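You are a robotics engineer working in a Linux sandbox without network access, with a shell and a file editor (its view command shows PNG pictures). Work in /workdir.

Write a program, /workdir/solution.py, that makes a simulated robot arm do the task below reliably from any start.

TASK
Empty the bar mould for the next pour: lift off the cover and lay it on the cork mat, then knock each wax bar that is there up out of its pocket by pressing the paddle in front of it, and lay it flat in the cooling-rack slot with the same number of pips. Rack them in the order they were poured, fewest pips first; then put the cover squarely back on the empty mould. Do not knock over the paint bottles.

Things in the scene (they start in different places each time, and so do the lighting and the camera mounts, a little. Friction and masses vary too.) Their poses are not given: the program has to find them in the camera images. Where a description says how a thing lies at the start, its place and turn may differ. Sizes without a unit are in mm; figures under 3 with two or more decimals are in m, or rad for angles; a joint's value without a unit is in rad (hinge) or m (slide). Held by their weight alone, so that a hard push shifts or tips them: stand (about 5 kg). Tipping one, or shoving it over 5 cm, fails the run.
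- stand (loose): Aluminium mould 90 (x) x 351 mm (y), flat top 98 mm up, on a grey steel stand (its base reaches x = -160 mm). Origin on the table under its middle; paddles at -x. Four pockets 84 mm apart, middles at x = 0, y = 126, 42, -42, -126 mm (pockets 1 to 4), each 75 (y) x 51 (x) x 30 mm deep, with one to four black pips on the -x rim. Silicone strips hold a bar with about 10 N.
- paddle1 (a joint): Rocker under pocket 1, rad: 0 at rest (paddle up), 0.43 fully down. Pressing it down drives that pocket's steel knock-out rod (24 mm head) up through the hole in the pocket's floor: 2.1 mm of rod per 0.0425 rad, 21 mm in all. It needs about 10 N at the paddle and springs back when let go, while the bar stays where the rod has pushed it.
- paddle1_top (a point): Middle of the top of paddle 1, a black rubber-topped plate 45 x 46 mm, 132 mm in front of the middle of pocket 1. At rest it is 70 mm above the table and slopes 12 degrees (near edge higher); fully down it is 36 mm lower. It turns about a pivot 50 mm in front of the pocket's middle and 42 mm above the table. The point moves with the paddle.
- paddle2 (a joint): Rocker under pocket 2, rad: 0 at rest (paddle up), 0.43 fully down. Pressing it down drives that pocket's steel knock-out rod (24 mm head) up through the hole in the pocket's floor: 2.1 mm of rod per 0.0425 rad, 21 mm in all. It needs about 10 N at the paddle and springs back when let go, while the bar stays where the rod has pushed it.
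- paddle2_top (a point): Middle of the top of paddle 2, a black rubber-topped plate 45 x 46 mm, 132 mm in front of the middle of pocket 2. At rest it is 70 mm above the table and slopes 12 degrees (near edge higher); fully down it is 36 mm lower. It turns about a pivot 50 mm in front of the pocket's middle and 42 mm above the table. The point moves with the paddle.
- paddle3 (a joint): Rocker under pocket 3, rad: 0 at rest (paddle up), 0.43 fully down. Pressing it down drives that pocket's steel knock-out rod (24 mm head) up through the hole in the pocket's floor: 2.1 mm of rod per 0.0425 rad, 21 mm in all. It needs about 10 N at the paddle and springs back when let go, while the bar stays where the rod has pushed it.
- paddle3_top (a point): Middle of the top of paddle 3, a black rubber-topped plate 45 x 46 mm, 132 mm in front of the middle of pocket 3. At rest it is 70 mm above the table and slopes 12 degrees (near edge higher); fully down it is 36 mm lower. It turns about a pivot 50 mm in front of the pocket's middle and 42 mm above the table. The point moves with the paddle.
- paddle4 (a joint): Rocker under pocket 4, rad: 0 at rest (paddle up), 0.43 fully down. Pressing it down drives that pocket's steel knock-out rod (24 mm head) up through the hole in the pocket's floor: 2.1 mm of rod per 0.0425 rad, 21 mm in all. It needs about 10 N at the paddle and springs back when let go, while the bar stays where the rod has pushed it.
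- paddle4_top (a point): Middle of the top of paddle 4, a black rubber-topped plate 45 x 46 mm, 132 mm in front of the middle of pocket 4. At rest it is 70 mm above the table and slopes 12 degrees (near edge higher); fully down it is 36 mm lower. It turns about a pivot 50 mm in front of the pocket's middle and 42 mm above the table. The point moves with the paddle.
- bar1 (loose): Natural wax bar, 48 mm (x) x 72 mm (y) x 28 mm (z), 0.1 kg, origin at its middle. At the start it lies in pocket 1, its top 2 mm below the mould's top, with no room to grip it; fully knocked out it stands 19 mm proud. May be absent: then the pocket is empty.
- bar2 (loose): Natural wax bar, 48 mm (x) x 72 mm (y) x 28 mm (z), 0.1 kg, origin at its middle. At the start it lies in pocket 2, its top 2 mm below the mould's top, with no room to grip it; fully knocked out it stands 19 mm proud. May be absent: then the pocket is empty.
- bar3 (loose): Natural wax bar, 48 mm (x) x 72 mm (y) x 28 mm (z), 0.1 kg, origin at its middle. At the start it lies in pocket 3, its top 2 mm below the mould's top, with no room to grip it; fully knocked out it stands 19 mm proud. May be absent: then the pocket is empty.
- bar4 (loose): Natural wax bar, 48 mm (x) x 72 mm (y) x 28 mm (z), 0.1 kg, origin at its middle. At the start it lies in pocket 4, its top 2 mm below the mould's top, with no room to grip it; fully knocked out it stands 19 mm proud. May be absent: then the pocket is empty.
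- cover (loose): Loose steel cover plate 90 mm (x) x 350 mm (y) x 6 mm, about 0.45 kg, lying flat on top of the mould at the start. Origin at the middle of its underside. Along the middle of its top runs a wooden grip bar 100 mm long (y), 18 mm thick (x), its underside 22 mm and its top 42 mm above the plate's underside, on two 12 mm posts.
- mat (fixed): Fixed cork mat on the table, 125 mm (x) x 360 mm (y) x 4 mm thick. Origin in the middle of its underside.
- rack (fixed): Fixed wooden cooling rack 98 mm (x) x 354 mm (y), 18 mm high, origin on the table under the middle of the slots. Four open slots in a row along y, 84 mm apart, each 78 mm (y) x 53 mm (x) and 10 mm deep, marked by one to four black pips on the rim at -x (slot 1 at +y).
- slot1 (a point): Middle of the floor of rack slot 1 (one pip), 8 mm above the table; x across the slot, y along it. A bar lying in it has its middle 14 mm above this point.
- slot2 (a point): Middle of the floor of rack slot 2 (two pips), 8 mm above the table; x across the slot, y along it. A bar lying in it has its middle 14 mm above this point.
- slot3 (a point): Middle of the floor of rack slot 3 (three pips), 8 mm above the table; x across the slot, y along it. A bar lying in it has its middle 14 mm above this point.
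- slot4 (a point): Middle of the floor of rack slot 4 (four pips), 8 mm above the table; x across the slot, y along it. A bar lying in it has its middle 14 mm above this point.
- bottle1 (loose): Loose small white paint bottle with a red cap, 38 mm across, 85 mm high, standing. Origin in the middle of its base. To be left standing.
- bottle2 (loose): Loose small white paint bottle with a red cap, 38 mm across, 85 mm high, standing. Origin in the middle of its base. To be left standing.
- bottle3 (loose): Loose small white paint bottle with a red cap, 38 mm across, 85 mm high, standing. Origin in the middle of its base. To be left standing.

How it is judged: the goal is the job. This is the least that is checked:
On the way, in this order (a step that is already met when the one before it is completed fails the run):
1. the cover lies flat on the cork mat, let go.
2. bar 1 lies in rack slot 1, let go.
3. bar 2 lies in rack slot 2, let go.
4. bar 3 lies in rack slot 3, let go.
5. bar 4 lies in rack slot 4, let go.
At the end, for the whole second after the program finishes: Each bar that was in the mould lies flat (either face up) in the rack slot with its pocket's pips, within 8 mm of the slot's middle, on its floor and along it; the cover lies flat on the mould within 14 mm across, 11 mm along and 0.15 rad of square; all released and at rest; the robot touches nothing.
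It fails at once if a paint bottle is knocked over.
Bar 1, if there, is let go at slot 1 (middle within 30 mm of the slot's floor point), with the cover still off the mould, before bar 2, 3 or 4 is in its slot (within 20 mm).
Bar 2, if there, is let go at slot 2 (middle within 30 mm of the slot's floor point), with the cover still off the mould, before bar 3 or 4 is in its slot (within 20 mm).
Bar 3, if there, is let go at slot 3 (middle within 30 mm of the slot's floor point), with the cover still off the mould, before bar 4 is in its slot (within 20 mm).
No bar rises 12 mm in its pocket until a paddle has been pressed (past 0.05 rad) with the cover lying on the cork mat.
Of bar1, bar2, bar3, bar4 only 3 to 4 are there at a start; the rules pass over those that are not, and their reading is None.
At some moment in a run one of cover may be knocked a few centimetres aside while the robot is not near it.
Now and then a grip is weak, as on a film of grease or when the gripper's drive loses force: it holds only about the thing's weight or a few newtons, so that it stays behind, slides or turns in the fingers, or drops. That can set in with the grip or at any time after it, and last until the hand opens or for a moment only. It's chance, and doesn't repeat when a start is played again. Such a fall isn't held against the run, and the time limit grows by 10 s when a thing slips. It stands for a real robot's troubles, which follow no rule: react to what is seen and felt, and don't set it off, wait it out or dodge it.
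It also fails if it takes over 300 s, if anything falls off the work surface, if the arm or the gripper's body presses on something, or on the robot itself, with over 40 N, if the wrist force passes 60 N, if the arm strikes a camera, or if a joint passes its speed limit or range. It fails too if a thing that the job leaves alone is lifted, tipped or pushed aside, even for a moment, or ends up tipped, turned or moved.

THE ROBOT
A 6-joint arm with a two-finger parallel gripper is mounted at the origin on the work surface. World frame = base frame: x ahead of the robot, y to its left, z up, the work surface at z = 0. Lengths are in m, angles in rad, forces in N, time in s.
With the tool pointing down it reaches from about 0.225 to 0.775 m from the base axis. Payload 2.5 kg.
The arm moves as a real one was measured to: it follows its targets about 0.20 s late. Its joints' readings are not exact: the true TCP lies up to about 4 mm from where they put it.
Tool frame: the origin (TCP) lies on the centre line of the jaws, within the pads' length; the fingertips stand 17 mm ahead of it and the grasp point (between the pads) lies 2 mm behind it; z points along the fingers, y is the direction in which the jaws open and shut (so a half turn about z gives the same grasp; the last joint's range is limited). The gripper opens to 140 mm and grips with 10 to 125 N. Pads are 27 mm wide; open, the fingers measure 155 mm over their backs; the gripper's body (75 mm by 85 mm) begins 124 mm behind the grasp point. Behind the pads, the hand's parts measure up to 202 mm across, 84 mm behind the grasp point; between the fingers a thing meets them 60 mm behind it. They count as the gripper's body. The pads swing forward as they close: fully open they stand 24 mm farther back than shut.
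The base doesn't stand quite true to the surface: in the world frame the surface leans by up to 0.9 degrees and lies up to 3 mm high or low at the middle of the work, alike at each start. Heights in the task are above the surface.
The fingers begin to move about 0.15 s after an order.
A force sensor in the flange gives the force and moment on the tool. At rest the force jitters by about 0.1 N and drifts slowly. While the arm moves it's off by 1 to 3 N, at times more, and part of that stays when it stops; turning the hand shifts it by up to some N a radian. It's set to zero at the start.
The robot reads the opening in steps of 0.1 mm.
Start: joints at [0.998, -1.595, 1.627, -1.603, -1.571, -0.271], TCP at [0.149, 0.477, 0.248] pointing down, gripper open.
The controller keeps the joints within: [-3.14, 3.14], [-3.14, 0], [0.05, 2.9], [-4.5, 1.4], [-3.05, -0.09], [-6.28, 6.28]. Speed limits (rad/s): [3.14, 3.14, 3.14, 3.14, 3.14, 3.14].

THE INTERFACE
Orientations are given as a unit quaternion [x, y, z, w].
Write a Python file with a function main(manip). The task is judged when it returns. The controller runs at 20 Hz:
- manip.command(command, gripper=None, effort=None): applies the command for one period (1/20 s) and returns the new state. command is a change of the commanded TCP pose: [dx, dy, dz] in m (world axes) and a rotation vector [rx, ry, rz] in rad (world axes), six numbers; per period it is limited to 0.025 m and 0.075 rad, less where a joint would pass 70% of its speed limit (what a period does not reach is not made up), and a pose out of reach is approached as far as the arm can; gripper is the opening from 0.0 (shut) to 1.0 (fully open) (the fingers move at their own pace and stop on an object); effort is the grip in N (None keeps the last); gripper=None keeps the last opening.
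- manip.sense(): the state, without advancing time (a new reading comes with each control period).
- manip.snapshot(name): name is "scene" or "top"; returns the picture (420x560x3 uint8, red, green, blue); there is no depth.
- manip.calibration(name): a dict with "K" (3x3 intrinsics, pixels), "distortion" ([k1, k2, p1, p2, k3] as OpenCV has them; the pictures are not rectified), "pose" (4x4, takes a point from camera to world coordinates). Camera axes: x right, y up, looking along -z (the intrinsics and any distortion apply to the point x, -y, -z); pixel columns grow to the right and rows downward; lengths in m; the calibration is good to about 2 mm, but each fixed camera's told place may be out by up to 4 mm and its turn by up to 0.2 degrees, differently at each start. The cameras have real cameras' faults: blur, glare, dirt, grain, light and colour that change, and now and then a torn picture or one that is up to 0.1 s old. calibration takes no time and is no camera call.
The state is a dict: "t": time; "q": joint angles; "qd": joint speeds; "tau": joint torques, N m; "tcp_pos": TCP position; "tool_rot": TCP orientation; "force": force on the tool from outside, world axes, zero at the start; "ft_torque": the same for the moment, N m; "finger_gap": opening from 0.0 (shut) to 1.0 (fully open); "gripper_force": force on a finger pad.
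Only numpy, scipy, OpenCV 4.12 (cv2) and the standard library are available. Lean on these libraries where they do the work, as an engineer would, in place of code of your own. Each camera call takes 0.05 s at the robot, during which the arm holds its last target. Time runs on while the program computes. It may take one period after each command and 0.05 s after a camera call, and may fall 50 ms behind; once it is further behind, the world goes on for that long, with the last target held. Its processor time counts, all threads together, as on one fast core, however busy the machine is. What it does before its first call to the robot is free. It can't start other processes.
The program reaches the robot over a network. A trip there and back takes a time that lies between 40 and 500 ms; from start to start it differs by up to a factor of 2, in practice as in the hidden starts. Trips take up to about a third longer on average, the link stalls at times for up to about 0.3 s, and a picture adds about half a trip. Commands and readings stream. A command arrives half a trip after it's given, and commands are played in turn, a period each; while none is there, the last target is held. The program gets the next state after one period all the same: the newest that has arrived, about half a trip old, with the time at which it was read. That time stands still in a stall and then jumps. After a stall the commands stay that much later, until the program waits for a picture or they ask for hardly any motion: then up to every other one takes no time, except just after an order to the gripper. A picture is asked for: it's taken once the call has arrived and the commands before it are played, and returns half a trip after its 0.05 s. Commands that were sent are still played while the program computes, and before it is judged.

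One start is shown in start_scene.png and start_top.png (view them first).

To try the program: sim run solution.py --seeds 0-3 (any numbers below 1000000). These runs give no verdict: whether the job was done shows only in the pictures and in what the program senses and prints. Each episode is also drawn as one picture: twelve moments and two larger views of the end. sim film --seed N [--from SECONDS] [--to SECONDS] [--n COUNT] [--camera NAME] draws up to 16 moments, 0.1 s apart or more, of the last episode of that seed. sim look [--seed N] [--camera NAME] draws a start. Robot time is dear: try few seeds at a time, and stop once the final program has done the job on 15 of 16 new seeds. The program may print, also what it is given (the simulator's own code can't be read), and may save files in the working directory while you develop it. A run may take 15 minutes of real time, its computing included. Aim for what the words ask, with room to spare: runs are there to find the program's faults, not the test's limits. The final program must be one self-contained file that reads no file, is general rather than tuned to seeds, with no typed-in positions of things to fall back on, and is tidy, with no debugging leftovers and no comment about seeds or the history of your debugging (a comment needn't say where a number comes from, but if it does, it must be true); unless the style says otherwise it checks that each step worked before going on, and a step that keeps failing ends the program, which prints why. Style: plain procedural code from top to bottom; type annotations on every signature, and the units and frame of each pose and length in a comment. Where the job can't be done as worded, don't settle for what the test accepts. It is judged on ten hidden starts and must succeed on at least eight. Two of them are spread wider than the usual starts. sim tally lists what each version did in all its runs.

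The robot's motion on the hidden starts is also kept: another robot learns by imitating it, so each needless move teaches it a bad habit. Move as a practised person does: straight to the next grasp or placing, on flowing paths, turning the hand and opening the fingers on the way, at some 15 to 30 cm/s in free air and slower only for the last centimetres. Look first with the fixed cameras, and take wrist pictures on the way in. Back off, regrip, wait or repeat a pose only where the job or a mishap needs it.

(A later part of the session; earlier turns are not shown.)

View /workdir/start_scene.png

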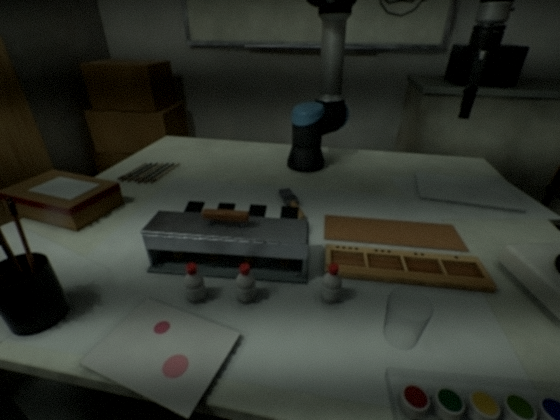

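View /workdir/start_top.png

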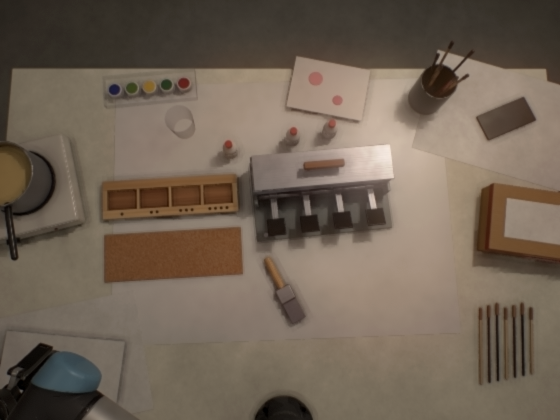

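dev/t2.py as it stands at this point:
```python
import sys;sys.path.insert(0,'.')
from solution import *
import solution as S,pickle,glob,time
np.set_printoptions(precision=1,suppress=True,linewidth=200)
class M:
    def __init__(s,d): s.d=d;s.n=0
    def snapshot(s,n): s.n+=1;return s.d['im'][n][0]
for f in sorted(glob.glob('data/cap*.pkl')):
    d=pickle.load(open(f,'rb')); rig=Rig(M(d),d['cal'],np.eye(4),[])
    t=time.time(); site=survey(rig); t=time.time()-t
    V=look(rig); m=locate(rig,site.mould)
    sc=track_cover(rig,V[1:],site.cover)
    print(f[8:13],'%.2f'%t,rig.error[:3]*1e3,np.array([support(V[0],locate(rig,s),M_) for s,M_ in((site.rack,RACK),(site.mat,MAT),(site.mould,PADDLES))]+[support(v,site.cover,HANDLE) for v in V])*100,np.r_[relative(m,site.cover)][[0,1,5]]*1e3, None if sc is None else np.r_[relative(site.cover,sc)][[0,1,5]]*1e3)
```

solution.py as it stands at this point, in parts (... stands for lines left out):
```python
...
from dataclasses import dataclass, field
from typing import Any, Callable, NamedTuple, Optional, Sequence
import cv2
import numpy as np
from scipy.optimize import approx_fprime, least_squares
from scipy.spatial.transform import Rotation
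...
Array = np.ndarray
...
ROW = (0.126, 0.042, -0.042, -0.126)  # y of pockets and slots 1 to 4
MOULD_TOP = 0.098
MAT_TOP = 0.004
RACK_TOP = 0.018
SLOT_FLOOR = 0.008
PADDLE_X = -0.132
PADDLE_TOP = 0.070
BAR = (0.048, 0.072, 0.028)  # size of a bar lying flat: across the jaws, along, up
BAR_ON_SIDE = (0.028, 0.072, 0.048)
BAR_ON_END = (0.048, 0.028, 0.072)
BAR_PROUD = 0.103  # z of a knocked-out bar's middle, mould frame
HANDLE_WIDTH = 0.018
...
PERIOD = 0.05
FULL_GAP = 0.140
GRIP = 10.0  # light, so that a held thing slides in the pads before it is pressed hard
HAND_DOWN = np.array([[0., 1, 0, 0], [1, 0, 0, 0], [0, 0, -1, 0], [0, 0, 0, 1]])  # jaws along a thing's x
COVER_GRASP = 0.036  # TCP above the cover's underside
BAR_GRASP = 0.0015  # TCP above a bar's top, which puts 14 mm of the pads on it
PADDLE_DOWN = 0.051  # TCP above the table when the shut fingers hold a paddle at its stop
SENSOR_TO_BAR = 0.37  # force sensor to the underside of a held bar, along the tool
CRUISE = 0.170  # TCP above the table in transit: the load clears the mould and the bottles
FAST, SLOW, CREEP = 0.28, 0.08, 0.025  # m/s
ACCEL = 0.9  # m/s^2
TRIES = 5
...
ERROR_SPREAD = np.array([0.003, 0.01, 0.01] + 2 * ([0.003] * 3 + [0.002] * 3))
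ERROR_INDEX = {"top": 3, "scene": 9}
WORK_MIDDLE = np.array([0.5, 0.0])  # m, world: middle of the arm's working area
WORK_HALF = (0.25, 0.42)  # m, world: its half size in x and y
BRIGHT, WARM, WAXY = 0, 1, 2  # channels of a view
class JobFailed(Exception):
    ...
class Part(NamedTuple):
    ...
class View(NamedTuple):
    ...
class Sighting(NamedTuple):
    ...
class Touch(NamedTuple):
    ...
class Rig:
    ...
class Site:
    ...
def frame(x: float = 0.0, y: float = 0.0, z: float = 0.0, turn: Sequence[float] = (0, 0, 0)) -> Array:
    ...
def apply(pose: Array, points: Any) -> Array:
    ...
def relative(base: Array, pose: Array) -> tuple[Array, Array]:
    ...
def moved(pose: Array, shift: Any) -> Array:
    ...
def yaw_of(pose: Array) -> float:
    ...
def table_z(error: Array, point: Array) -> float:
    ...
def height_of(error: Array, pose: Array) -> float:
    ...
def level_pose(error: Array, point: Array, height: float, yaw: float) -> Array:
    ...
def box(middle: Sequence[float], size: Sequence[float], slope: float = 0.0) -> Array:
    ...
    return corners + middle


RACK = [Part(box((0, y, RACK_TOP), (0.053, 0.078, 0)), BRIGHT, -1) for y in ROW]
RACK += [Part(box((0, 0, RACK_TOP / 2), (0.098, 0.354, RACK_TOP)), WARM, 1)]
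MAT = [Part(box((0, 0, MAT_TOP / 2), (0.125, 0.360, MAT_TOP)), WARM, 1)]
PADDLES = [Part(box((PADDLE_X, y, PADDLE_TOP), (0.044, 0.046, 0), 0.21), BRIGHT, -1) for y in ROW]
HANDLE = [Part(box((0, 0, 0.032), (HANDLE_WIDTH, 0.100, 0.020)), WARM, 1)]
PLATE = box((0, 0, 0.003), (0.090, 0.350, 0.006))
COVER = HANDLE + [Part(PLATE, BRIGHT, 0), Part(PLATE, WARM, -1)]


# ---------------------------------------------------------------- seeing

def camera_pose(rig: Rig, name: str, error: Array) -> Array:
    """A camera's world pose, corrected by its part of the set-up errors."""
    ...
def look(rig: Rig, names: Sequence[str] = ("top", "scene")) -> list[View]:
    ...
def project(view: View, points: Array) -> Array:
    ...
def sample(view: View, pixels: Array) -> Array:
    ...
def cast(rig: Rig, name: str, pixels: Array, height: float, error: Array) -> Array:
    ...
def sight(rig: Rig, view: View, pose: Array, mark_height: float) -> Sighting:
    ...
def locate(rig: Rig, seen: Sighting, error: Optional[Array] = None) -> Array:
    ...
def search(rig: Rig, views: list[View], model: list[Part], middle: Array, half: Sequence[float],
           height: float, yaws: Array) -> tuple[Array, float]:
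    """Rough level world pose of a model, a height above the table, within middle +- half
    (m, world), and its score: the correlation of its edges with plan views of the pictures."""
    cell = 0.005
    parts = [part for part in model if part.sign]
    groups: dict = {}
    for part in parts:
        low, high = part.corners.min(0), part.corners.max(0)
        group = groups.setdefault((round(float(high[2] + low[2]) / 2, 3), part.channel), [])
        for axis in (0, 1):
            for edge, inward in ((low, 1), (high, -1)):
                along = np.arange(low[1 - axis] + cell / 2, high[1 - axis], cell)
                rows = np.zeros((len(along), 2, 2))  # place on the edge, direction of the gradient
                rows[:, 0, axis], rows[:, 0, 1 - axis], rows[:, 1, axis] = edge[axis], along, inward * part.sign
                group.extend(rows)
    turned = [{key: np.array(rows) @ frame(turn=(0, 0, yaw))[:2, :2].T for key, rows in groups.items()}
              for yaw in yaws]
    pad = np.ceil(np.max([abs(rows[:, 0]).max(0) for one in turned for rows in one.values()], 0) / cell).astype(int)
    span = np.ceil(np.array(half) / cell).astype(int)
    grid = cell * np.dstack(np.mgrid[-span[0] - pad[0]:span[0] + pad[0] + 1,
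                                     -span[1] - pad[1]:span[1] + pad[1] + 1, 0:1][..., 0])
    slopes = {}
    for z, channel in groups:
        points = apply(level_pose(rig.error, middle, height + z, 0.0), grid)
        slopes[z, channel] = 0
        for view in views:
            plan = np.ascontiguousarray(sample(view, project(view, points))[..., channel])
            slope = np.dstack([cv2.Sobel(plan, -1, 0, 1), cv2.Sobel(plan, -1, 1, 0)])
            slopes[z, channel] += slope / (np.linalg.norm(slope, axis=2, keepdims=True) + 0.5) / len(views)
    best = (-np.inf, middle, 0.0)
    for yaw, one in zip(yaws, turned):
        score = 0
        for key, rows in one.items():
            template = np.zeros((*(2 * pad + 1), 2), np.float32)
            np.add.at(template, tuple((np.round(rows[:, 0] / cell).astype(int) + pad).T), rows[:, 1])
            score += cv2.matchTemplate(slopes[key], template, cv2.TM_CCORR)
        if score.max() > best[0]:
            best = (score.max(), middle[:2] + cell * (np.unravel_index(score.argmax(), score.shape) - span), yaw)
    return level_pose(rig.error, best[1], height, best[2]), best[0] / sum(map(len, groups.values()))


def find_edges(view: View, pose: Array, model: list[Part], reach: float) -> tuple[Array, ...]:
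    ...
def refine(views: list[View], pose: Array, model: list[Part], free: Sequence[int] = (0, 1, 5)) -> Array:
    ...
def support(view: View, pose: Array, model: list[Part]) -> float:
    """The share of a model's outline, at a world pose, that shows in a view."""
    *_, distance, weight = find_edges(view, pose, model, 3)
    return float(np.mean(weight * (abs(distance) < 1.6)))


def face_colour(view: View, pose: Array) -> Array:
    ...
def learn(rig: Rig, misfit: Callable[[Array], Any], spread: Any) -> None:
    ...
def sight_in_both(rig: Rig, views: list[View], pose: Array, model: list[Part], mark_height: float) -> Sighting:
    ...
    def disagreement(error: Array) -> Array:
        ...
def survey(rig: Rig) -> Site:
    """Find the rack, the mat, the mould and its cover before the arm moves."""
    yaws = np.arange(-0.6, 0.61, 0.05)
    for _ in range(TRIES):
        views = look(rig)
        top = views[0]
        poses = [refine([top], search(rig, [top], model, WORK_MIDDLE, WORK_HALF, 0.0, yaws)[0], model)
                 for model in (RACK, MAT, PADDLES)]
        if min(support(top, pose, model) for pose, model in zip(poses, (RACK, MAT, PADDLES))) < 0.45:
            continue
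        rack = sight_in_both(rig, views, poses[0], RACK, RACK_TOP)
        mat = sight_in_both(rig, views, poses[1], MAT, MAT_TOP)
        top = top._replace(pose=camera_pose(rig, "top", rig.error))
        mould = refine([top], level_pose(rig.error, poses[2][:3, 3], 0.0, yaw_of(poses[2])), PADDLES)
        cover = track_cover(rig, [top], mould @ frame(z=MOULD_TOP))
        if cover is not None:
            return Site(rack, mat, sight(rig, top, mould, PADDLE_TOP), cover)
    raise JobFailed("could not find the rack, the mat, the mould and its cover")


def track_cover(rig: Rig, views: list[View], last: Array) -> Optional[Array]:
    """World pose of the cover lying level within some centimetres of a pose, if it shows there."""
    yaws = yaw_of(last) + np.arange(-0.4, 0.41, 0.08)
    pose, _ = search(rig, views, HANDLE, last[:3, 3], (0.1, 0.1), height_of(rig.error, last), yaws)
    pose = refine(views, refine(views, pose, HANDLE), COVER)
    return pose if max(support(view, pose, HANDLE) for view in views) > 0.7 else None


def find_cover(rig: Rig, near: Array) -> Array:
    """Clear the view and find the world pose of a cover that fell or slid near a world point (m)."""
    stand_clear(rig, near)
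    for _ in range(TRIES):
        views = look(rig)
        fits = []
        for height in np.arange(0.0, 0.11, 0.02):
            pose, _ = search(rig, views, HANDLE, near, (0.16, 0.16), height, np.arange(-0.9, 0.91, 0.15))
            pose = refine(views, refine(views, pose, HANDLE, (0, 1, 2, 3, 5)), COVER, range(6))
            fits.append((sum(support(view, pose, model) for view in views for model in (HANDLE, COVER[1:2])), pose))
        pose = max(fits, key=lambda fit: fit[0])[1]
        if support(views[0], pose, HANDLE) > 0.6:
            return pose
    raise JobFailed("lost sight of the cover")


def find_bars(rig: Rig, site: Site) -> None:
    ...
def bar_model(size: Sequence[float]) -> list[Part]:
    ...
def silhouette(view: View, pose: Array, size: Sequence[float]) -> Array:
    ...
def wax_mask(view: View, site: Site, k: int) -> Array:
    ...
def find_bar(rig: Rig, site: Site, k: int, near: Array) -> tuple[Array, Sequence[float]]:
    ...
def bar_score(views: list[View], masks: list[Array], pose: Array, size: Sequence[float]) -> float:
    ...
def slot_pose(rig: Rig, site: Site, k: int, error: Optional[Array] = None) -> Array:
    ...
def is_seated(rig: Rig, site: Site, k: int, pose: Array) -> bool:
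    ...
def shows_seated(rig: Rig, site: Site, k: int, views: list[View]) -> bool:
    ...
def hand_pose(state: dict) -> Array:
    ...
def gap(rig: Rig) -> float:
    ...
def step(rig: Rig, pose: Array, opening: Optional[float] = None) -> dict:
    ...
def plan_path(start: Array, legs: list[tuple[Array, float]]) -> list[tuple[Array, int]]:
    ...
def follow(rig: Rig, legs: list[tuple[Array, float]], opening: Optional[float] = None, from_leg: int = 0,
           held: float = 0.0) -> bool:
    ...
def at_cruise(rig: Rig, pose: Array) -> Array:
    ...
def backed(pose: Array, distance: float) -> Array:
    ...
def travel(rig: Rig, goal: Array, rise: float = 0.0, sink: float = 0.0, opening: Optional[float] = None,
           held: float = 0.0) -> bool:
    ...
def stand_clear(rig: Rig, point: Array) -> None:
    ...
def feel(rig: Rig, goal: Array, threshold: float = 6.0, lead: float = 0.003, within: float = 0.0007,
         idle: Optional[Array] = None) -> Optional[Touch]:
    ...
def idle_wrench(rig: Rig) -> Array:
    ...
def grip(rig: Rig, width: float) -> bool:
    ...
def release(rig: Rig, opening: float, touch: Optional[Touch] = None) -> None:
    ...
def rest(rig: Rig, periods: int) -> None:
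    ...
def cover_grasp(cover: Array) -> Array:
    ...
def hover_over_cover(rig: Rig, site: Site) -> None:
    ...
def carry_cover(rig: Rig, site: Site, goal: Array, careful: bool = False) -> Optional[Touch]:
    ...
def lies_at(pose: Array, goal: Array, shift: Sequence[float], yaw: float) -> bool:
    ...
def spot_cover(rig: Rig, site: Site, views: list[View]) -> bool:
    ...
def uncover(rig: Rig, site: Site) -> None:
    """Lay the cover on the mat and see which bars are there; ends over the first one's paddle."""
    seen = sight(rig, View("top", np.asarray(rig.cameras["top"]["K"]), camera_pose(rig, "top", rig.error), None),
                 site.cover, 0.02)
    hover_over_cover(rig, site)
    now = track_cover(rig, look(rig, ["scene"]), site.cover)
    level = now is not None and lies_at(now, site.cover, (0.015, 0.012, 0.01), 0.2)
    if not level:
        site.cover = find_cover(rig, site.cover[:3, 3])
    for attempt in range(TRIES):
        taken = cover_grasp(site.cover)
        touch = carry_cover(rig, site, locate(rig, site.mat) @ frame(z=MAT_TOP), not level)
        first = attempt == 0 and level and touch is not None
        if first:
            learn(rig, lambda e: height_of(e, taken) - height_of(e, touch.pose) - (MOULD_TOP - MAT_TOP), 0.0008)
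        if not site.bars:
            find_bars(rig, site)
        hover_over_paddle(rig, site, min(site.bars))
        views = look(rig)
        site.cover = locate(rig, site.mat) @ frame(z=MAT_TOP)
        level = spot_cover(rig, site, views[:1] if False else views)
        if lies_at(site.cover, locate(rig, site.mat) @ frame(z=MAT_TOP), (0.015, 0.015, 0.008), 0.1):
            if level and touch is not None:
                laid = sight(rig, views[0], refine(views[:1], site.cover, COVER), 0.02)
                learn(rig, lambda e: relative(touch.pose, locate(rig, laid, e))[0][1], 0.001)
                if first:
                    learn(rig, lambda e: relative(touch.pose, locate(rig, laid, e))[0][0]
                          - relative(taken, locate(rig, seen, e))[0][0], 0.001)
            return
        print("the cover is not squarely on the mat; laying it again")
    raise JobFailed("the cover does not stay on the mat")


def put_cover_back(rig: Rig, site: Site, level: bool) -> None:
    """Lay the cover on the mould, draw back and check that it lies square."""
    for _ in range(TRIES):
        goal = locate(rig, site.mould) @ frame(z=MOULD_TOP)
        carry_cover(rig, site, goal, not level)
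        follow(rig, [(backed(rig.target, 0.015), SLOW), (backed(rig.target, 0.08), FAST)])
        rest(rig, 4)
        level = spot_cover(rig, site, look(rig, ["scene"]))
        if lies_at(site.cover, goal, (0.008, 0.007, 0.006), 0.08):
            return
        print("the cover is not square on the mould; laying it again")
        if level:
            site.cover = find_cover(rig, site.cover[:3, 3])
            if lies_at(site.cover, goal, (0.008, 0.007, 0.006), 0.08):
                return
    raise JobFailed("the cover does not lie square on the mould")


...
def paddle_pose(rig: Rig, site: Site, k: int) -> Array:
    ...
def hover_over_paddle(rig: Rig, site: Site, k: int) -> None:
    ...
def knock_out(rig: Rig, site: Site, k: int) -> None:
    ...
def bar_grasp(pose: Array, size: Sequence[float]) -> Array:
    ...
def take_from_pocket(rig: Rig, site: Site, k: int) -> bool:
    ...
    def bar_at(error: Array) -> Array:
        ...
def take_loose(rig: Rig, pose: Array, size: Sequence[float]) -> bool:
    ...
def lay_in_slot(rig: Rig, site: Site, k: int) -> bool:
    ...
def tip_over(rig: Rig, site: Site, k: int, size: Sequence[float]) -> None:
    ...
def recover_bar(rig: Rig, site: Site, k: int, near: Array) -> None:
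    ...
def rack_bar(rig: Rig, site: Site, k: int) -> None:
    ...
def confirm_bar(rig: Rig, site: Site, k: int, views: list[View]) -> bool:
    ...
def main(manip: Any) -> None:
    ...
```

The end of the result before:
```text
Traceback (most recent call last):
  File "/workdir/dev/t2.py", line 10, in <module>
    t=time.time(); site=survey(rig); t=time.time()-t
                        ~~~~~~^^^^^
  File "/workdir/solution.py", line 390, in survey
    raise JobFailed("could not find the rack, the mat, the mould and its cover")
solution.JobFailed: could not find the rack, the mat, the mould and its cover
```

```bash
cd /workdir; cat > dev/t3.py <<'E'
import sys;sys.path.insert(0,'.')
from solution import *
import pickle,glob,time
np.set_printoptions(precision=3,suppress=True,linewidth=200)
class M:
    def __init__(s,d): s.d=d;s.n=0
    def snapshot(s,n): s.n+=1;return s.d['im'][n][0]
for f in sorted(glob.glob('data/cap*.pkl'))[:3]:
    d=pickle.load(open(f,'rb')); rig=Rig(M(d),d['cal'],np.eye(4),[]); V=look(rig)
    for m in(RACK,MAT,PADDLES):
        p,s=search(rig,V[:1],m,WORK_MIDDLE,WORK_HALF,0,np.arange(-.6,.61,.05)); q=refine(V[:1],p,m); print(p[:3,3],yaw_of(p),s,q[:3,3],yaw_of(q),support(V[0],q,m))
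    p,s=search(rig,V[:1],HANDLE,q[:3,3],(.1,.1),.098,np.arange(-.6,.61,.05)); q=refine(V[:1],p,HANDLE);r=refine(V[:1],q,COVER); print(p[:3,3],yaw_of(p),s,q[:3,3],yaw_of(q),support(V[0],q,HANDLE),r[:3,3],support(V[0],r,HANDLE), find_edges(V[0],r,HANDLE,3)[3])
E
python dev/t3.py
```

```text
[ 0.56  -0.265  0.   ] 0.10000000000000063 0.65649545 [ 0.561 -0.266  0.   ] 0.08139088403818516 0.9621848739495799
[ 0.415 -0.27   0.   ] 0.10000000000000063 0.6630567 [ 0.414 -0.272  0.   ] 0.12395824304201829 1.0
[0.605 0.165 0.   ] -0.19999999999999962 0.6235793 [0.607 0.169 0.   ] -0.17662157595236366 0.9521818000145934
[0.607 0.174 0.098] -0.14999999999999955 0.70855594 [0.607 0.173 0.098] -0.14586491718448324 0.9953614715486765 [0.602 0.17  0.098] 0.46375738658631843 [-2.387 -2.686 -2.302 -2.021 -2.145 -2.487 -2.517 -2.163 -2.399 -2.243 -2.443 -2.362 -2.193 -1.937 -1.971 -2.27   0.349  0.511  0.959  1.157  1.331  1.648  1.47   1.427  1.332  1.482  1.481  1.42
  1.507  1.431  1.417  1.07 ]
[0.565 0.295 0.   ] -0.09999999999999953 0.5785567 [0.566 0.292 0.   ] -0.12087085110370346 0.8738409933880313
[0.405 0.31  0.   ] -0.14999999999999955 0.68517065 [0.404 0.309 0.   ] -0.13052611248506446 1.0
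[ 0.57  -0.155  0.   ] 5.551115123125783e-16 0.716172 [ 0.569 -0.15   0.   ] 0.029088995528218774 0.9659090909090909
[ 0.569 -0.145  0.098] 5.551115123125783e-16 0.6812298 [ 0.571 -0.146  0.098] 0.0226852240893385 1.0 [ 0.569 -0.147  0.098] 0.967741935483871 [-1.529 -1.471 -1.404 -0.776 -0.687 -0.663 -1.365 -1.501 -1.165 -1.52  -1.509 -1.579 -1.805 -0.951 -0.498  0.285  0.495  0.532  0.578  0.442  0.516  0.393  0.481  0.411  0.41   0.384  0.45   0.563
  0.43  -0.496 -1.128]
[0.585 0.29  0.   ] 0.05000000000000059 0.61775106 [0.584 0.289 0.   ] 0.026483342384904282 0.9955402404435441
[0.42 0.28 0.  ] 0.10000000000000063 0.64261526 [0.422 0.28  0.   ] 0.07687826617521026 1.0
[ 0.625 -0.24   0.   ] -0.14999999999999955 0.77660114 [ 0.626 -0.24   0.   ] -0.1532635753113215 1.0
[ 0.631 -0.235  0.098] -0.14999999999999955 0.69262695 [ 0.629 -0.235  0.098] -0.1380980808300425 1.0 [ 0.627 -0.238  0.098] 0.9032258064516129 [-2.122 -2.235 -2.191 -1.227 -0.853 -1.268 -1.212 -1.331 -1.358 -1.265 -1.167 -1.176 -1.087 -0.821 -1.073 -0.115  0.182  0.242  0.432  0.164  0.284  0.286  0.53   0.464  0.545  0.656  0.645  0.641
  0.537  0.191 -0.484]
```

```bash
cd /workdir; cat > dev/t3.py <<'E'
import sys;sys.path.insert(0,'.')
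from solution import *
import pickle,glob,time
class M:
    def __init__(s,d): s.d=d;s.n=0
    def snapshot(s,n): return s.d[n]
o=[]
for f,i in(('data/e1_90369.pkl',0),('data/e1_90369.pkl',5),('data/e1_94077.pkl',0),('data/e1_94077.pkl',5)):
    cal,O,log,pics=pickle.load(open(f,'rb')); rig=Rig(M(pics[i][2]),cal,np.eye(4),[]); rig.error[:3]=-.002,0,-.011; V=look(rig)
    c=O['cover' if i==0 else 'mat']; p,s=search(rig,V[:1],HANDLE,c[:3],(.1,.1),.098 if i==0 else .004,np.arange(-.4,.4,.05))
    row=[]
    for v in V:
        q=refine([v],refine([v],p,HANDLE),HANDLE); u=project(v,apply(q,[0,0,.02])).astype(int); k=7
        for im in(np.clip(pics[i][2][v.name][...,::-1]/np.percentile(pics[i][2][v.name],90)*230,0,255).astype('u1'),np.dstack([np.clip(v.channels[...,1]*250+60,0,255).astype('u1')]*3)):
            z=cv2.resize(im[u[1]-24:u[1]+24,u[0]-32:u[0]+32],None,fx=k,fy=k,interpolation=cv2.INTER_CUBIC)
            for P in COVER[:2]:
                uv=(project(v,apply(q,P.corners))-u+(32,24)+.5)*k
                cv2.polylines(z,[cv2.convexHull(uv.astype('f4')).astype('i4')],True,(0,255,0),1)
            row.append(z)
    o.append(np.hstack(row))
cv2.imwrite('m.png',np.vstack(o))
E
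python dev/t3.py
```

View /workdir/m.png

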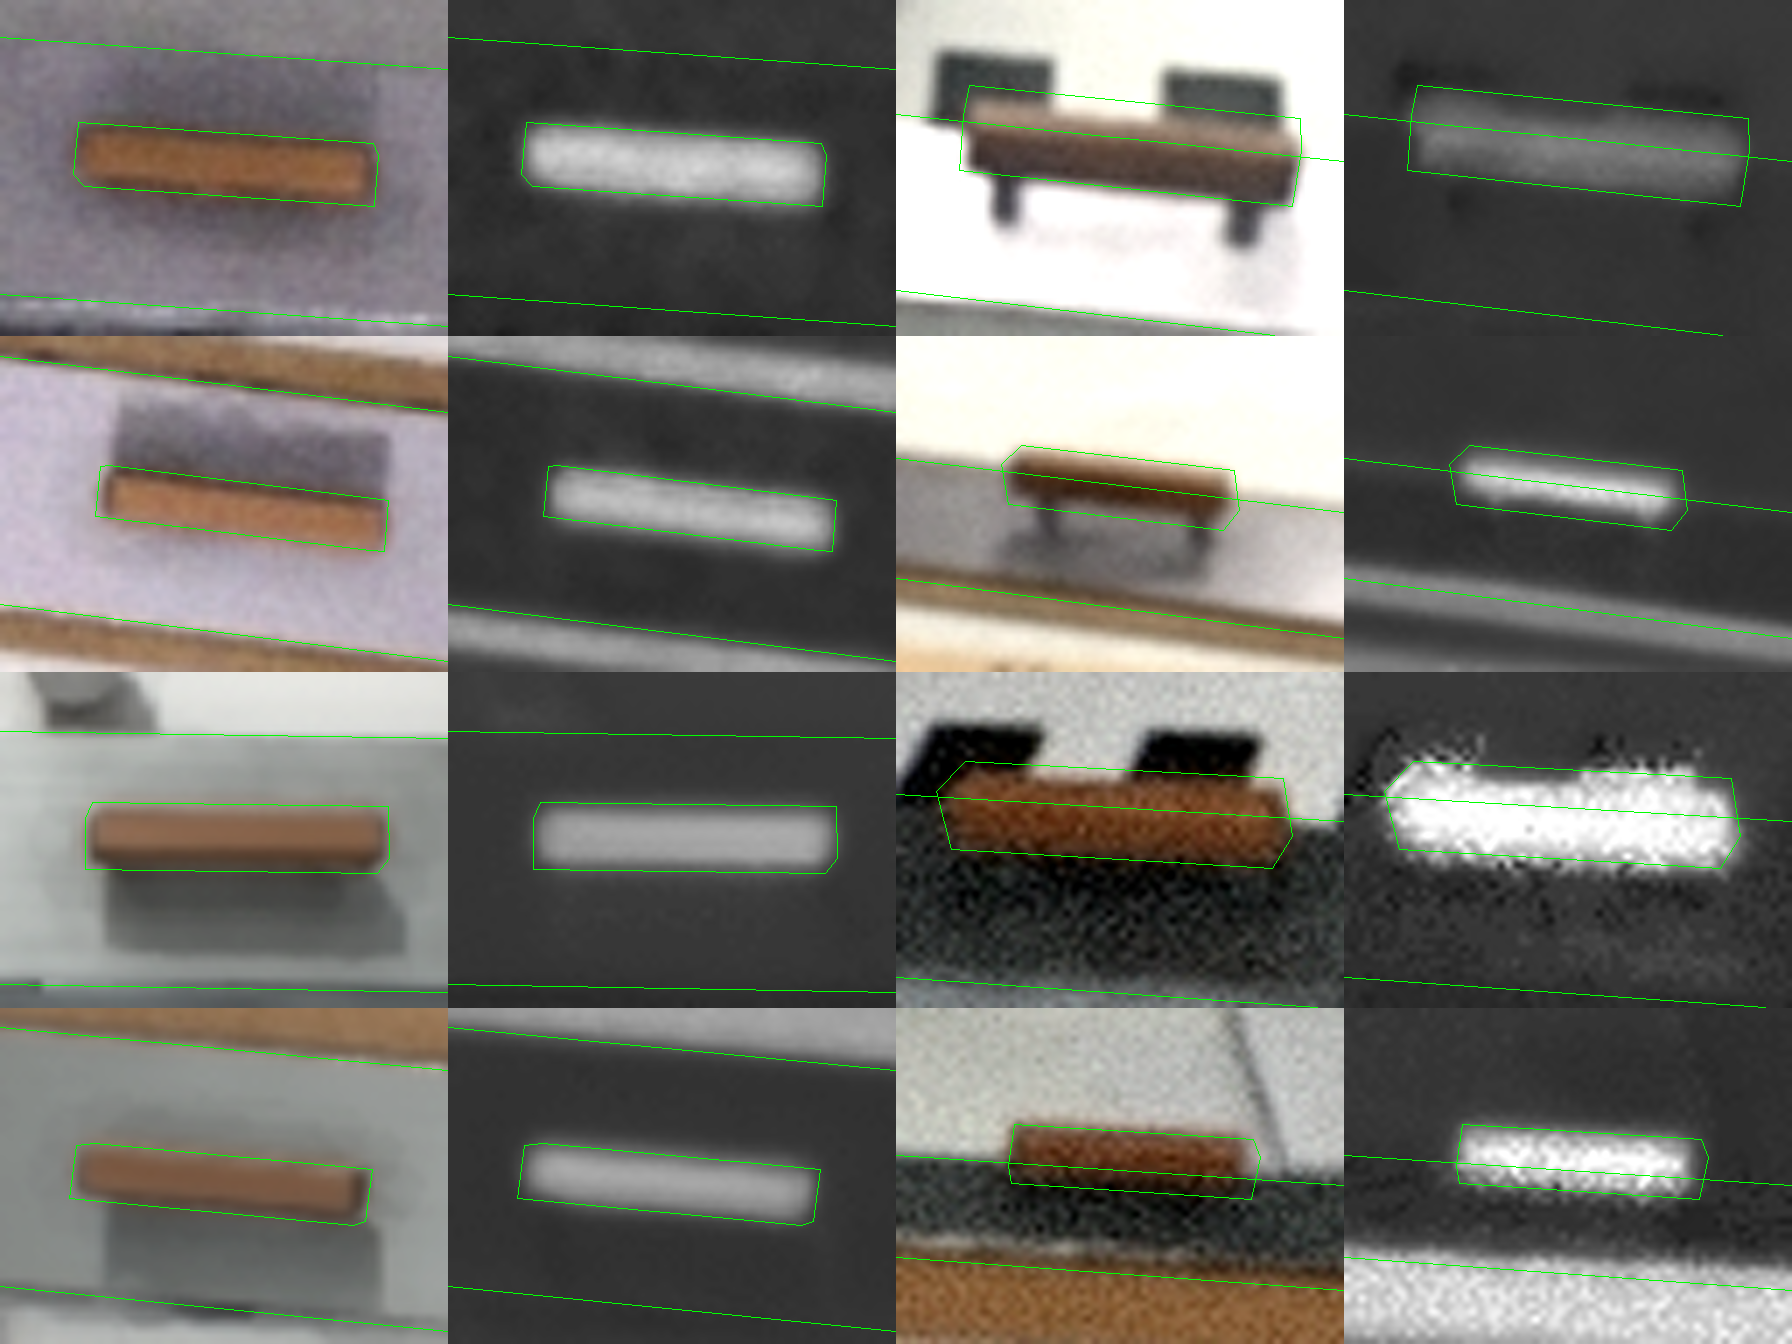

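```bash
cd /workdir; python - <<'E'
s=open('solution.py').read()
s=s.replace("HANDLE = [Part(box((0, 0, 0.032), (HANDLE_WIDTH, 0.100, 0.020)), WARM, 1)]","HANDLE = [Part(box((0, 0, 0.033), (0.016, 0.097, 0.015)), WARM, 1)]  # its rounded edges do not show")
s=s.replace("""    pose = refine(views, refine(views, pose, HANDLE), COVER)
    return pose if max(support(view, pose, HANDLE) for view in views) > 0.7 else None""","""    pose = refine(views, pose, HANDLE)
    return refine(views, pose, COVER) if max(support(view, pose, HANDLE) for view in views) > 0.7 else None""")
s=s.replace("views[:1] if False else views","views")
open('solution.py','w').write(s)
E
python dev/t2.py
```

```text
0.pkl 0.28 [ 2.2 -2.5 -7.9] [ 99.2 100.   95.2  39.5  73.4] [-5.1  0.3 23.3] [4.8 2.5 3.2]
1.pkl 0.28 [-0.6  1.  -9.7] [ 86.6 100.   96.6 100.   76.7] [-0.3  3.3 -4.7] [ 0.4  1.8 10.1]
10839 0.29 [ -1.3   1.7 -11.2] [ 99.6 100.  100.  100.   43.8] [0.4 2.  8.4] None
16721 0.30 [ -1.6  -0.  -10.5] [ 96.7 100.  100.   93.3  68.8] [-2.5 -3.4 -1.7] [ -7.6   2.6 -45.4]
2.pkl 0.28 [-1.8  0.9 -8.8] [ 91.8 100.  100.   43.2  69.3] [-1.3  4.  -9.1] [ 2.5 -6.7  2.9]
2066. 0.28 [-1.5  1.4 -9.3] [ 97.8  97.9 100.  100.   71.5] [ 3.9  3.2 12. ] [-0.8  1.3  8.7]
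24639 0.28 [-0.7 -0.2 -8.3] [100.  100.   85.8 100.   77.4] [2.7 1.3 6.2] [  0.6  -0.6 -24.5]
26672 0.28 [ 0.1 -2.9 -5.7] [ 81.   99.9 100.   76.7  42.5] [-2.3 -5.7 -1.6] [  0.4   7.5 -31.6]
3.pkl 0.28 [ 0.2  1.1 -7.5] [ 99.6 100.   97.7 100.   61.1] [ 1.6 -1.2 14.6] None
30224 0.28 [ -1.5  -0.9 -10.9] [ 74.2 100.   83.9  66.7  64.7] [-2.5  0.2 -2.3] [  3.7   1.1 -12.4]
33727 0.28 [-1.9  1.5 -8.1] [ 97.4  98.2 100.  100.   60. ] [2.3 1.2 8.2] [-2.   3.  -7.9]
35817 0.29 [  0.6  -0.7 -10.4] [ 95.8 100.   97.3  93.3  76.7] [-1.3 -3.2 12.2] [ -0.2   1.6 -18.1]
52961 0.27 [  0.5   1.7 -11.9] [ 99.2 100.   98.9  86.6  67.9] [-0.7  6.8  2.6] [ 0.5 -2.2 15.7]
73064 0.27 [-0.9  0.9 -9.6] [ 99.9 100.   92.  100.   64.7] [ 4.2 -3.4 -5.5] [ -1.3  -1.8 -25.9]
76141 0.28 [-0.7  1.8 -8. ] [ 94.  100.  100.   86.7  67.2] [-0.5  1.4 -4.1] [-0.9  3.9 16.4]
851.p 0.29 [ 1.   4.7 -6.5] [97.4 99.9 98.4 93.3 70.6] [-1.1  2.  -7.4] [  1.7   5.9 -26.4]
90121 0.28 [-0.8 -1.7 -9.6] [ 70.9  95.1  97.7 100.   55.6] [ -1.5   4.1 -11.2] None
90369 0.29 [ -0.7   1.7 -10. ] [ 77.6 100.  100.   93.3  72.5] [ -0.2   0.3 -29.2] None
94077 0.29 [-0.5 -3.7 -9.9] [ 97.5 100.   87.4 100.   58.3] [  0.9  -2.7 -13.5] None
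9909. 0.28 [-0.4  0.9 -7.8] [ 99.7 100.   97.2   3.3  67.7] [-3.3  1.8  1.3] None
```

```bash
cd /workdir; cat > dev/t3.py <<'E'
import sys;sys.path.insert(0,'.')
from solution import *
import pickle,glob,time
np.set_printoptions(precision=1,suppress=True,linewidth=250)
class M:
    def __init__(s,d): s.d=d;s.n=0
    def snapshot(s,n): s.n+=1;return s.d['im'][n][0]
for f in sorted(glob.glob('data/cap*.pkl')):
    d=pickle.load(open(f,'rb')); rig=Rig(M(d),d['cal'],np.eye(4),[]); site=survey(rig);V=look(rig); m=locate(rig,site.mould)@frame(z=.098); o=[]
    for v in V:
        p,s=search(rig,[v],HANDLE,m[:3,3],(.1,.1),.098,yaw_of(m)+np.arange(-.4,.41,.08)); q=refine([v],p,HANDLE); P,N,C,D,W=find_edges(v,q,HANDLE,3)
        k=np.argmax(N@np.array([[0,1],[0,-1],[1,0],[-1,0]]).T,1)
        o+=['%.2f %.2f'%(s,support(v,q,HANDLE)),np.r_[relative(m,q)][[0,1,5]]*1e3,np.array([np.median(D[k==i]) if (k==i).any() else 9 for i in range(4)]),'%.2f |'%W.mean()]
    print(f[8:13],*o)
E
python dev/t3.py
```

```text
0.pkl 0.71 1.00 [-0.9  3.  30.9] [ 0.2  0.1 -0.2 -0.2] 1.00 | 0.54 0.74 [ 0.9  2.2 24.4] [-0.7  0.  -0.7 -0.8] 0.76 |
1.pkl 0.67 1.00 [ 1.7  3.  -6.9] [0.  0.1 0.1 0.1] 1.00 | 0.49 0.83 [  5.2   4.4 -26. ] [ 0.1  0.  -0.7 -0.3] 0.87 |
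10839 0.69 1.00 [ 2.1  3.6 13.5] [ 0.3  0.3 -0.2 -0.2] 1.00 | 0.68 0.56 [ 4.4  4.9 36.8] [-1.3 -0.2 -0.6 -2.6] 0.74 |
16721 0.72 1.00 [-0.1 -1.1  2.7] [-0.1 -0.2 -0.3 -0.3] 1.00 | 0.44 0.84 [ -2.6  -1.7 -67.1] [-0.2  0.2 -0.2 -0.7] 0.94 |
2.pkl 0.74 1.00 [ 2.5 -2.4 -8.3] [0.3 0.3 0.  0. ] 1.00 | 0.61 0.74 [  2.1  -2.  -39.1] [-0.5 -0.5 -0.1 -0.5] 0.85 |
2066. 0.70 1.00 [ 4.3  3.3 16.5] [0.4 0.4 0.5 0.5] 1.00 | 0.51 0.77 [  3.9   2.9 -10. ] [-0.5 -0.1 -0.4  0.1] 0.83 |
24639 0.64 1.00 [2.  1.4 5.6] [-0.1 -0.1 -0.5 -0.6] 1.00 | 0.50 0.81 [ 5.8 -0.2 -4.7] [ 0.5  0.4  0.2 -1.1] 0.87 |
26672 0.71 0.97 [ 0.9 -1.4 -6.6] [ 0.   0.1 -0.1 -0. ] 1.00 | 0.55 0.78 [ 3.8  1.1 -6.3] [-0.9 -0.8 -1.  -1.1] 0.88 |
3.pkl 0.74 1.00 [ 1.4 -0.5 15.8] [0.1 0.1 0.  0. ] 1.00 | 0.61 0.67 [ 5.9 -3.7 41.7] [-0.4  0.  -0.7 -0.9] 0.69 |
30224 0.86 1.00 [  1.2   3.9 -12.7] [0.  0.1 0.3 0.3] 1.00 | 0.53 0.76 [  1.7   2.9 -23.9] [-0.8 -0.6 -1.1 -1.7] 0.97 |
33727 0.73 1.00 [2.3 4.4 7.1] [-0.  -0.   0.2  0.2] 1.00 | 0.45 0.70 [  4.5   5.  -34. ] [-0.1  0.  -0.5 -0.9] 0.73 |
35817 0.71 1.00 [ 0.2  0.6 10.9] [0.1 0.2 0.3 0.3] 1.00 | 0.58 0.73 [  0.1  -1.3 -13.3] [-0.5  0.  -0.7 -0.9] 0.90 |
52961 0.70 1.00 [1.6 1.7 6.7] [-0.1 -0.1  0.2  0.2] 1.00 | 0.58 0.77 [ -4.3   3.  -56.7] [ 0.3  1.  -0.1  0.1] 1.00 |
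73064 0.69 1.00 [ 2.8 -3.8 -3.9] [-0.1 -0.1 -0.2 -0.2] 1.00 | 0.54 0.71 [  6.6  -6.5 -11.9] [ 0.2  0.  -0.1 -1.4] 0.76 |
76141 0.70 1.00 [ 1.6  3.5 -9. ] [0.6 0.7 0.3 0.2] 1.00 | 0.52 0.71 [-6.6  2.4  0.8] [ 1.3  1.1  1.1 -1. ] 0.97 |
851.p 0.70 1.00 [  1.9   0.7 -15.4] [ 0.  -0.   0.1  0.2] 1.00 | 0.65 0.71 [  2.6  -0.7 -21.6] [-0.5 -0.4 -0.4  0. ] 0.74 |
90121 0.68 1.00 [-0.3  3.4 -6.7] [0.4 0.3 0.2 0.1] 1.00 | 0.65 0.31 [  6.5   4.6 -12.7] [-1.9 -1.8 -1.4 -0.2] 1.00 |
90369 0.72 1.00 [  2.3   2.2 -21.5] [0.5 0.5 0.1 0.1] 1.00 | 0.42 0.66 [ -3.4   6.  -44.8] [ 0.6  0.2 -1.8  0.5] 0.89 |
94077 0.70 1.00 [ 3.1 -4.8 -9.2] [-0.6 -0.6 -0.1  0. ] 1.00 | 0.60 0.72 [  3.2  -6.5 -64. ] [0.5 0.2 0.2 1.2] 0.89 |
9909. 0.70 1.00 [ 1.4 -2.1 -0.5] [-0.  -0.   0.4  0.4] 1.00 | 0.68 0.19 [  4.3  -2.6 -49.5] [-2.   0.  -1.4 -1.4] 0.62 |
```

```bash
cd /workdir; python - <<'E'
s=open('solution.py').read()
a=s.index("def track_cover"); b=s.index("def find_cover")
s=s[:a]+'''def track_cover(rig: Rig, views: list[View], last: Array) -> Optional[Array]:
    """World pose of the cover lying level within some centimetres of its last world pose, if it shows there.
    The scene camera alone is trusted only to say that it has not moved."""
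    yaws = yaw_of(last) + np.arange(-0.4, 0.41, 0.08)
    for view in views:
        pose, _ = search(rig, [view], COVER, last[:3, 3], (0.11, 0.11), height_of(rig.error, last), yaws)
        pose = refine([view], pose, HANDLE)
        if view.name == "top" and support(view, pose, HANDLE) > 0.88:
            return refine([view], pose, COVER)
        if view.name == "scene" and lies_at(pose, last, (0.015, 0.012, 0.01), 0.2):
            return last
    return None


'''+s[b:]
s=s.replace("COVER = HANDLE + [Part(PLATE, BRIGHT, 0), Part(PLATE, WARM, -1)]","COVER = HANDLE + [Part(PLATE, WARM, -1)]  # the plate shows where it lies on cork or wood\nCOVER_ANYWHERE = HANDLE + [Part(PLATE, BRIGHT, 0)]")
s=s.replace("(0, 1, 2, 3, 5)), COVER, range(6))","(0, 1, 2, 3, 5)), COVER_ANYWHERE, range(6))").replace("(HANDLE, COVER[1:2])","(HANDLE, COVER_ANYWHERE)")
s=s.replace("""                rows[:, 0, axis], rows[:, 0, 1 - axis], rows[:, 1, axis] = edge[axis], along, inward * part.sign
""","""                rows[:, 0, axis], rows[:, 0, 1 - axis] = edge[axis], along
                rows[:, 1, axis] = inward * part.sign / np.sqrt(len(along))  # short edges count too
""")
s=s.replace("-> tuple[Array, float]:\n    \"\"\"Rough","-> Array:\n    \"\"\"Rough").replace("(m, world), and its score: the correlation of its edges with plan views of the pictures.","(m, world), by correlating its edges with plan views of the pictures.")
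s=s.replace("best[2]), best[0] / sum(map(len, groups.values()))","best[2])").replace("pose, _ = search","pose = search").replace("yaws)[0], model)","yaws), model)")
s=s.replace("""    return float(np.mean(weight * (abs(distance) < 1.6)))""","""    swell = np.clip(np.median(distance), -1, 1)
    return float(np.mean(weight * (abs(distance - swell) < 1.3)))""")
s=s.replace("""    now = track_cover(rig, look(rig, ["scene"]), site.cover)
    level = now is not None and lies_at(now, site.cover, (0.015, 0.012, 0.01), 0.2)
    if not level:
        site.cover = find_cover(rig, site.cover[:3, 3])
""","""    level = spot_cover(rig, site, look(rig, ["scene"]))
""")
a=s.index("        follow(rig, [(backed(rig.target, 0.015), SLOW), (backed"); b=s.index("    raise JobFailed(\"the cover does not lie square")
s=s[:a]+'''        travel(rig, at_cruise(rig, rig.target @ frame(y=-0.2)), rise=0.012)
        rest(rig, 4)
        level = spot_cover(rig, site, look(rig, ["top"]))
        if lies_at(site.cover, goal, (0.008, 0.007, 0.006), 0.08):
            return
        print("the cover is not square on the mould; laying it again")
'''+s[b:]
open('solution.py','w').write(s)
E
python dev/t2.py | cut -c1-150
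cat > dev/an.py <<'E'
import pickle,sys,numpy as np
np.set_printoptions(precision=1,suppress=True,linewidth=200)
d=pickle.load(open('/workdir/data/run%s.pkl'%sys.argv[1],'rb'))
for n,t0,t1,c,st,ks,r in d['ev']:
    if n in('learn','seat','lies'): print('   %.1f'%t0,n,st[-1:] ,ks,r[0]*1e3,r[1])
    elif n=='feel': print('   %.1f-%.1f feel'%(t0,t1),st[-1], None if r is None else (r[0][:3,3]*1e3,r[1]))
    elif n not in('travel','release','grip') or len(sys.argv)>2: print('%.1f-%.1f'%(t0,t1),n,ks,'cpu %.2f'%c, r if isinstance(r,bool) else r is not None)
print(d['err']*1e3)
E
python dev/mk.py; sim run dev/rec.py --seeds 6-7; python dev/an.py 90369
```

```text
0.pkl 0.38 [ 2.2 -2.5 -7.9] [ 99.2 100.   95.2 100.   73.5] [-1.1  2.9 56.6] [-0. -0.  0.]
1.pkl 0.39 [-0.6  1.  -9.7] [ 86.1 100.   96.6 100.   76.7] [1.6 3.1 8.6] [ 0. -0. -0.]
10839 0.38 [ -1.3   1.7 -11.2] [ 94.  100.  100.  100.   59.4] [ 2.1  3.5 10.1] [ 0.  0. -0.]
16721 0.39 [ -1.6  -0.  -10.5] [ 96.7 100.  100.  100.   69.7] [-0.1 -1.1  2.8] [ 0.  0. -0.]
2.pkl 0.37 [-1.8  0.9 -8.8] [ 89.2 100.  100.  100.   73.5] [  2.4  -2.2 -12.7] [ 0.  0. -0.]
2066. 0.35 [-1.5  1.4 -9.3] [ 97.4  97.9 100.  100.   71.5] [ 4.3  3.2 16.1] [ 0.  0. -0.]
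24639 0.37 [-0.7 -0.2 -8.3] [100.  100.   85.8 100.   83.9] [2.  1.5 3. ] [ 0. -0.  0.]
26672 0.37 [ 0.1 -2.9 -5.7] [ 81.   99.9 100.   90.   62.5] [ 0.8 -1.4 -2.2] [ 0. -0. -0.]
3.pkl 0.38 [ 0.2  1.1 -7.5] [ 98.2 100.   97.7 100.   50. ] [ 1.4 -0.5 24.1] [0. 0. 0.]
30224 0.38 [ -1.5  -0.9 -10.9] [ 70.8 100.   83.9  63.3  64.7] [-1.6  1.6 -2.2] [0. 0. 0.]
33727 0.37 [-1.9  1.5 -8.1] [ 97.4  98.2 100.  100.   73.3] [2.3 4.3 7.3] [0. 0. 0.]
35817 0.40 [  0.6  -0.7 -10.4] [ 95.8 100.   96.1 100.   69.7] [-0.1  0.5 44.7] [-0. -0. -0.]
52961 0.39 [  0.5   1.7 -11.9] [ 99.2 100.   98.9 100.   56.7] [1.6 1.7 3.9] [-0. -0. -0.]
73064 0.37 [-0.9  0.9 -9.6] [ 99.9 100.   90.9 100.   55.9] [ 2.8 -3.9 -4.1] [ 0.  0. -0.]
76141 0.39 [-0.7  1.8 -8. ] [ 93.5 100.  100.  100.   64.7] [ 1.4  2.9 -8.9] [ 0.  0. -0.]
851.p 0.38 [ 1.   4.7 -6.5] [ 97.4  99.9  98.4 100.   67.6] [  1.9   0.7 -15.5] [ 0. -0.  0.]
90121 0.38 [-0.8 -1.7 -9.6] [ 70.2  95.1  97.7 100.   55.6] [-0.3  3.4 -6.1] [-0.  0. -0.]
90369 0.39 [ -0.7   1.7 -10. ] [ 77.6 100.  100.  100.   62. ] [  2.3   2.2 -22.2] [ 0. -0. -0.]
94077 0.37 [-0.5 -3.7 -9.9] [ 96.7 100.   83.4 100.   63.9] [ 3.1 -4.8 -9. ] [-0. -0. -0.]
9909. 0.38 [-0.4  0.9 -7.8] [ 99.7 100.   95.6   0.   58.1] [-3.3  1.4  0.3] [ 0. -0. -0.]
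seed 6: ran (90.0 s, 0.47 s of it while the program computed)
  peaks (forces smoothed over 0.04 s; joint_speed as a share of its limit): {'wrist_N': 38.45, 'joint_speed': 0.31}
  printed:
    ID 90369
    11.8 the cover is not squarely on the mat; laying it again
    49.3 bar 2 is not in its slot; taking it again
    57.5 bar 2 met the rim; edging it in
    58.5 bar 2 met the rim; edging it in
    59.7 bar 2 met the rim; edging it in
    62.2 bar 2 met the rim; edging it in
    63.2 bar 2 met the rim; edging it in
    88.4 done: bars [1, 2, 4] are racked and the cover is back on
seed 7: ran (69.53 s, 0.4 s of it while the program computed)
  peaks (forces smoothed over 0.04 s; joint_speed as a share of its limit): {'wrist_N': 30.93, 'joint_speed': 0.26}
  printed:
    ID 94077
    68.0 done: bars [1, 2, 3, 4] are racked and the cover is back on
seed 6 drawn, picture: /workdir/pics/film_25_6.png
seed 7 drawn, picture: /workdir/pics/film_25_7.png
2 run
   0.0 learn ('survey',) [] [-1.1 -0.1 -2.3] True
   0.0 learn ('survey',) [] [1.  0.7 0.3] True
0.0-0.0 track_cover [] cpu 0.03 True
0.0-0.0 survey [] cpu 0.41 False
0.0-3.1 hover_over_cover [] cpu 0.04 False
   3.1 lies ('track_cover',) [] [-0.9  1.  -0.   0.  -0.  15.2] True
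3.1-3.1 track_cover [] cpu 0.04 True
   7.2-8.2 feel carry_cover (array([ 368.4, -276. ,   43.2]), array([-1.8,  2.9, 12.2]))
3.1-8.5 carry_cover [False] cpu 0.09 True
   8.5 learn ('uncover',) [] [-1.3] True
   8.5 learn ('find_bars',) [] [-3.5  0.9 -0.2] True
8.5-8.5 find_bars [] cpu 0.04 False
8.5-11.8 hover_over_paddle [0] cpu 0.06 False
11.8-11.8 track_cover [] cpu 0.04 True
   11.8 lies ('uncover',) [] [-2.6 44.2  0.  -0.  -0.   2.2] False
   17.3-18.5 feel carry_cover (array([ 368.8, -275.2,   43.7]), array([-2. ,  4.3, 10.2]))
11.8-18.8 carry_cover [False] cpu 0.11 True
18.8-21.7 hover_over_paddle [0] cpu 0.05 False
21.7-21.7 track_cover [] cpu 0.04 True
   21.7 lies ('uncover',) [] [ 2.2 -2.6 -0.   0.  -0.   1.9] True
   21.7 learn ('uncover',) [] [2.5] True
0.0-21.7 uncover [] cpu 0.56 False
   22.8-24.6 feel knock_out (array([473.2, 281.2,  42.4]), array([-6.3, -1.9, 15.7]))
   24.6 learn ('knock_out',) [] [-4.8] True
21.7-24.6 knock_out [0] cpu 0.04 False
   26.9 learn ('take_from_pocket',) [] [-4.6] True
24.6-26.9 take_from_pocket [0] cpu 0.04 True
   29.5-31.3 feel lay_in_slot (array([ 539.2, -151.8,   37.7]), array([-3.4,  2.3, 13.7]))
   31.5 learn ('lay_in_slot',) [] [3.1] True
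   31.5 learn ('lay_in_slot',) [] [ 0.2 -0.5] True
26.9-31.5 lay_in_slot [0] cpu 0.09 True
   34.2-35.3 feel knock_out (array([473.7, 198. ,  43.9]), array([-9.1, -3.7, 17.1]))
   35.4 learn ('knock_out',) [] [-0.7] True
31.5-35.4 knock_out [1] cpu 0.08 False
35.4-35.4 track_cover [] cpu 0.04 True
   35.4 seat ('shows_seated',) [0] [  0.1  -2.4  -0.  -18.6  -0.  -10.1] True
35.4-35.4 shows_seated [0] cpu 0.01 True
   38.1 learn ('take_from_pocket',) [] [0.9] True
35.4-38.1 take_from_pocket [1] cpu 0.06 True
   40.7-43.1 feel lay_in_slot (array([ 533.7, -235.6,   35.1]), array([-2.1,  2.4, 10.3]))
   43.3 learn ('lay_in_slot',) [] [-2.] True
   43.3 learn ('lay_in_slot',) [] [-0.  0.] True
38.1-43.3 lay_in_slot [1] cpu 0.10 True
   45.7-46.8 feel knock_out (array([465.7,  30. ,  46. ]), array([-8.7, -0.7, 19.6]))
   46.9 learn ('knock_out',) [] [-0.4] True
43.3-46.9 knock_out [3] cpu 0.06 False
46.9-46.9 track_cover [] cpu 0.04 True
   46.9 seat ('shows_seated',) [1] [   0.2   -4.2   -0.  -127.    -0.4   -5.8] False
46.9-46.9 shows_seated [1] cpu 0.01 False
   48.9-49.3 feel stand_clear None
46.9-49.3 stand_clear [] cpu 0.04 False
46.9-49.3 find_bar [1] cpu 0.12 True
   49.3 seat ('recover_bar',) [1] [  -0.7   -1.7   12.1 -111.4  -72.1   -1.8] False
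   52.1-55.9 feel take_loose None
49.3-56.3 take_loose [] cpu 0.12 True
   57.1-57.5 feel lay_in_slot (array([ 533.9, -235.4,   51.7]), array([-0.8,  1.7,  6.5]))
   57.8-58.5 feel lay_in_slot (array([ 531.7, -233.7,   50.6]), array([-1. ,  2.1,  6.8]))
   58.8-59.7 feel lay_in_slot (array([ 530.8, -231.4,   49.3]), array([5.8, 1.4, 7.3]))
   60.0-62.2 feel lay_in_slot (array([ 529.1, -230.6,   49.3]), array([11.8, -4.4,  7.1]))
   62.5-63.2 feel lay_in_slot (array([ 529.1, -228.8,   51.6]), array([  4.2, -11.7,   6.1]))
56.3-63.7 lay_in_slot [1] cpu 0.15 False
   66.2-66.5 feel stand_clear None
63.7-66.5 stand_clear [] cpu 0.06 False
63.7-66.5 find_bar [1] cpu 0.15 True
   66.5 seat ('recover_bar',) [1] [ -2.4   2.3  -2.9  -2.3 -33.1   7.2] True
46.9-66.5 recover_bar [1] cpu 0.55 False
   69.9 learn ('take_from_pocket',) [] [-0.] True
66.5-69.9 take_from_pocket [3] cpu 0.06 True
   72.4-74.9 feel lay_in_slot (array([ 523.7, -403.3,   36.4]), array([-1.4,  1.6,  7.6]))
   75.2 learn ('lay_in_slot',) [] [-2.] True
   75.2 learn ('lay_in_slot',) [] [-0. -0.] True
69.9-75.2 lay_in_slot [3] cpu 0.12 True
75.2-76.8 hover_over_cover [] cpu 0.03 False
   76.8 seat ('shows_seated',) [3] [   0.6   -5.6    1.2 -387.6   -3.3  -40.9] False
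76.8-76.8 shows_seated [3] cpu 0.01 False
   79.6-79.7 feel stand_clear None
76.8-79.7 stand_clear [] cpu 0.05 False
76.8-79.7 find_bar [3] cpu 0.13 True
   79.7 seat ('recover_bar',) [3] [ 0.7 -3.3 -1.3 -6.2 12.4 11.4] True
76.8-79.7 recover_bar [3] cpu 0.13 False
79.7-82.4 hover_over_cover [] cpu 0.05 False
   82.4 lies ('track_cover',) [] [10.8  1.2 -0.   0.8  1.5 -0.1] True
82.4-82.4 track_cover [] cpu 0.06 True
   86.5-86.8 feel carry_cover (array([602.1, 150.7, 135.5]), array([-1.4, -0.7, 12. ]))
82.4-87.0 carry_cover [False] cpu 0.09 True
88.4-88.4 track_cover [] cpu 0.04 True
   88.4 lies ('put_cover_back',) [] [-0.   2.9 -0.  -0.  -0.  -5.5] True
82.4-88.4 put_cover_back [True] cpu 0.17 False
[ -4.5   1.4 -11.8   0.2   0.7   1.3   0.7  -0.2  -2.5   1.6   0.1  -2.2  -1.4   0.1  -0.9]
```

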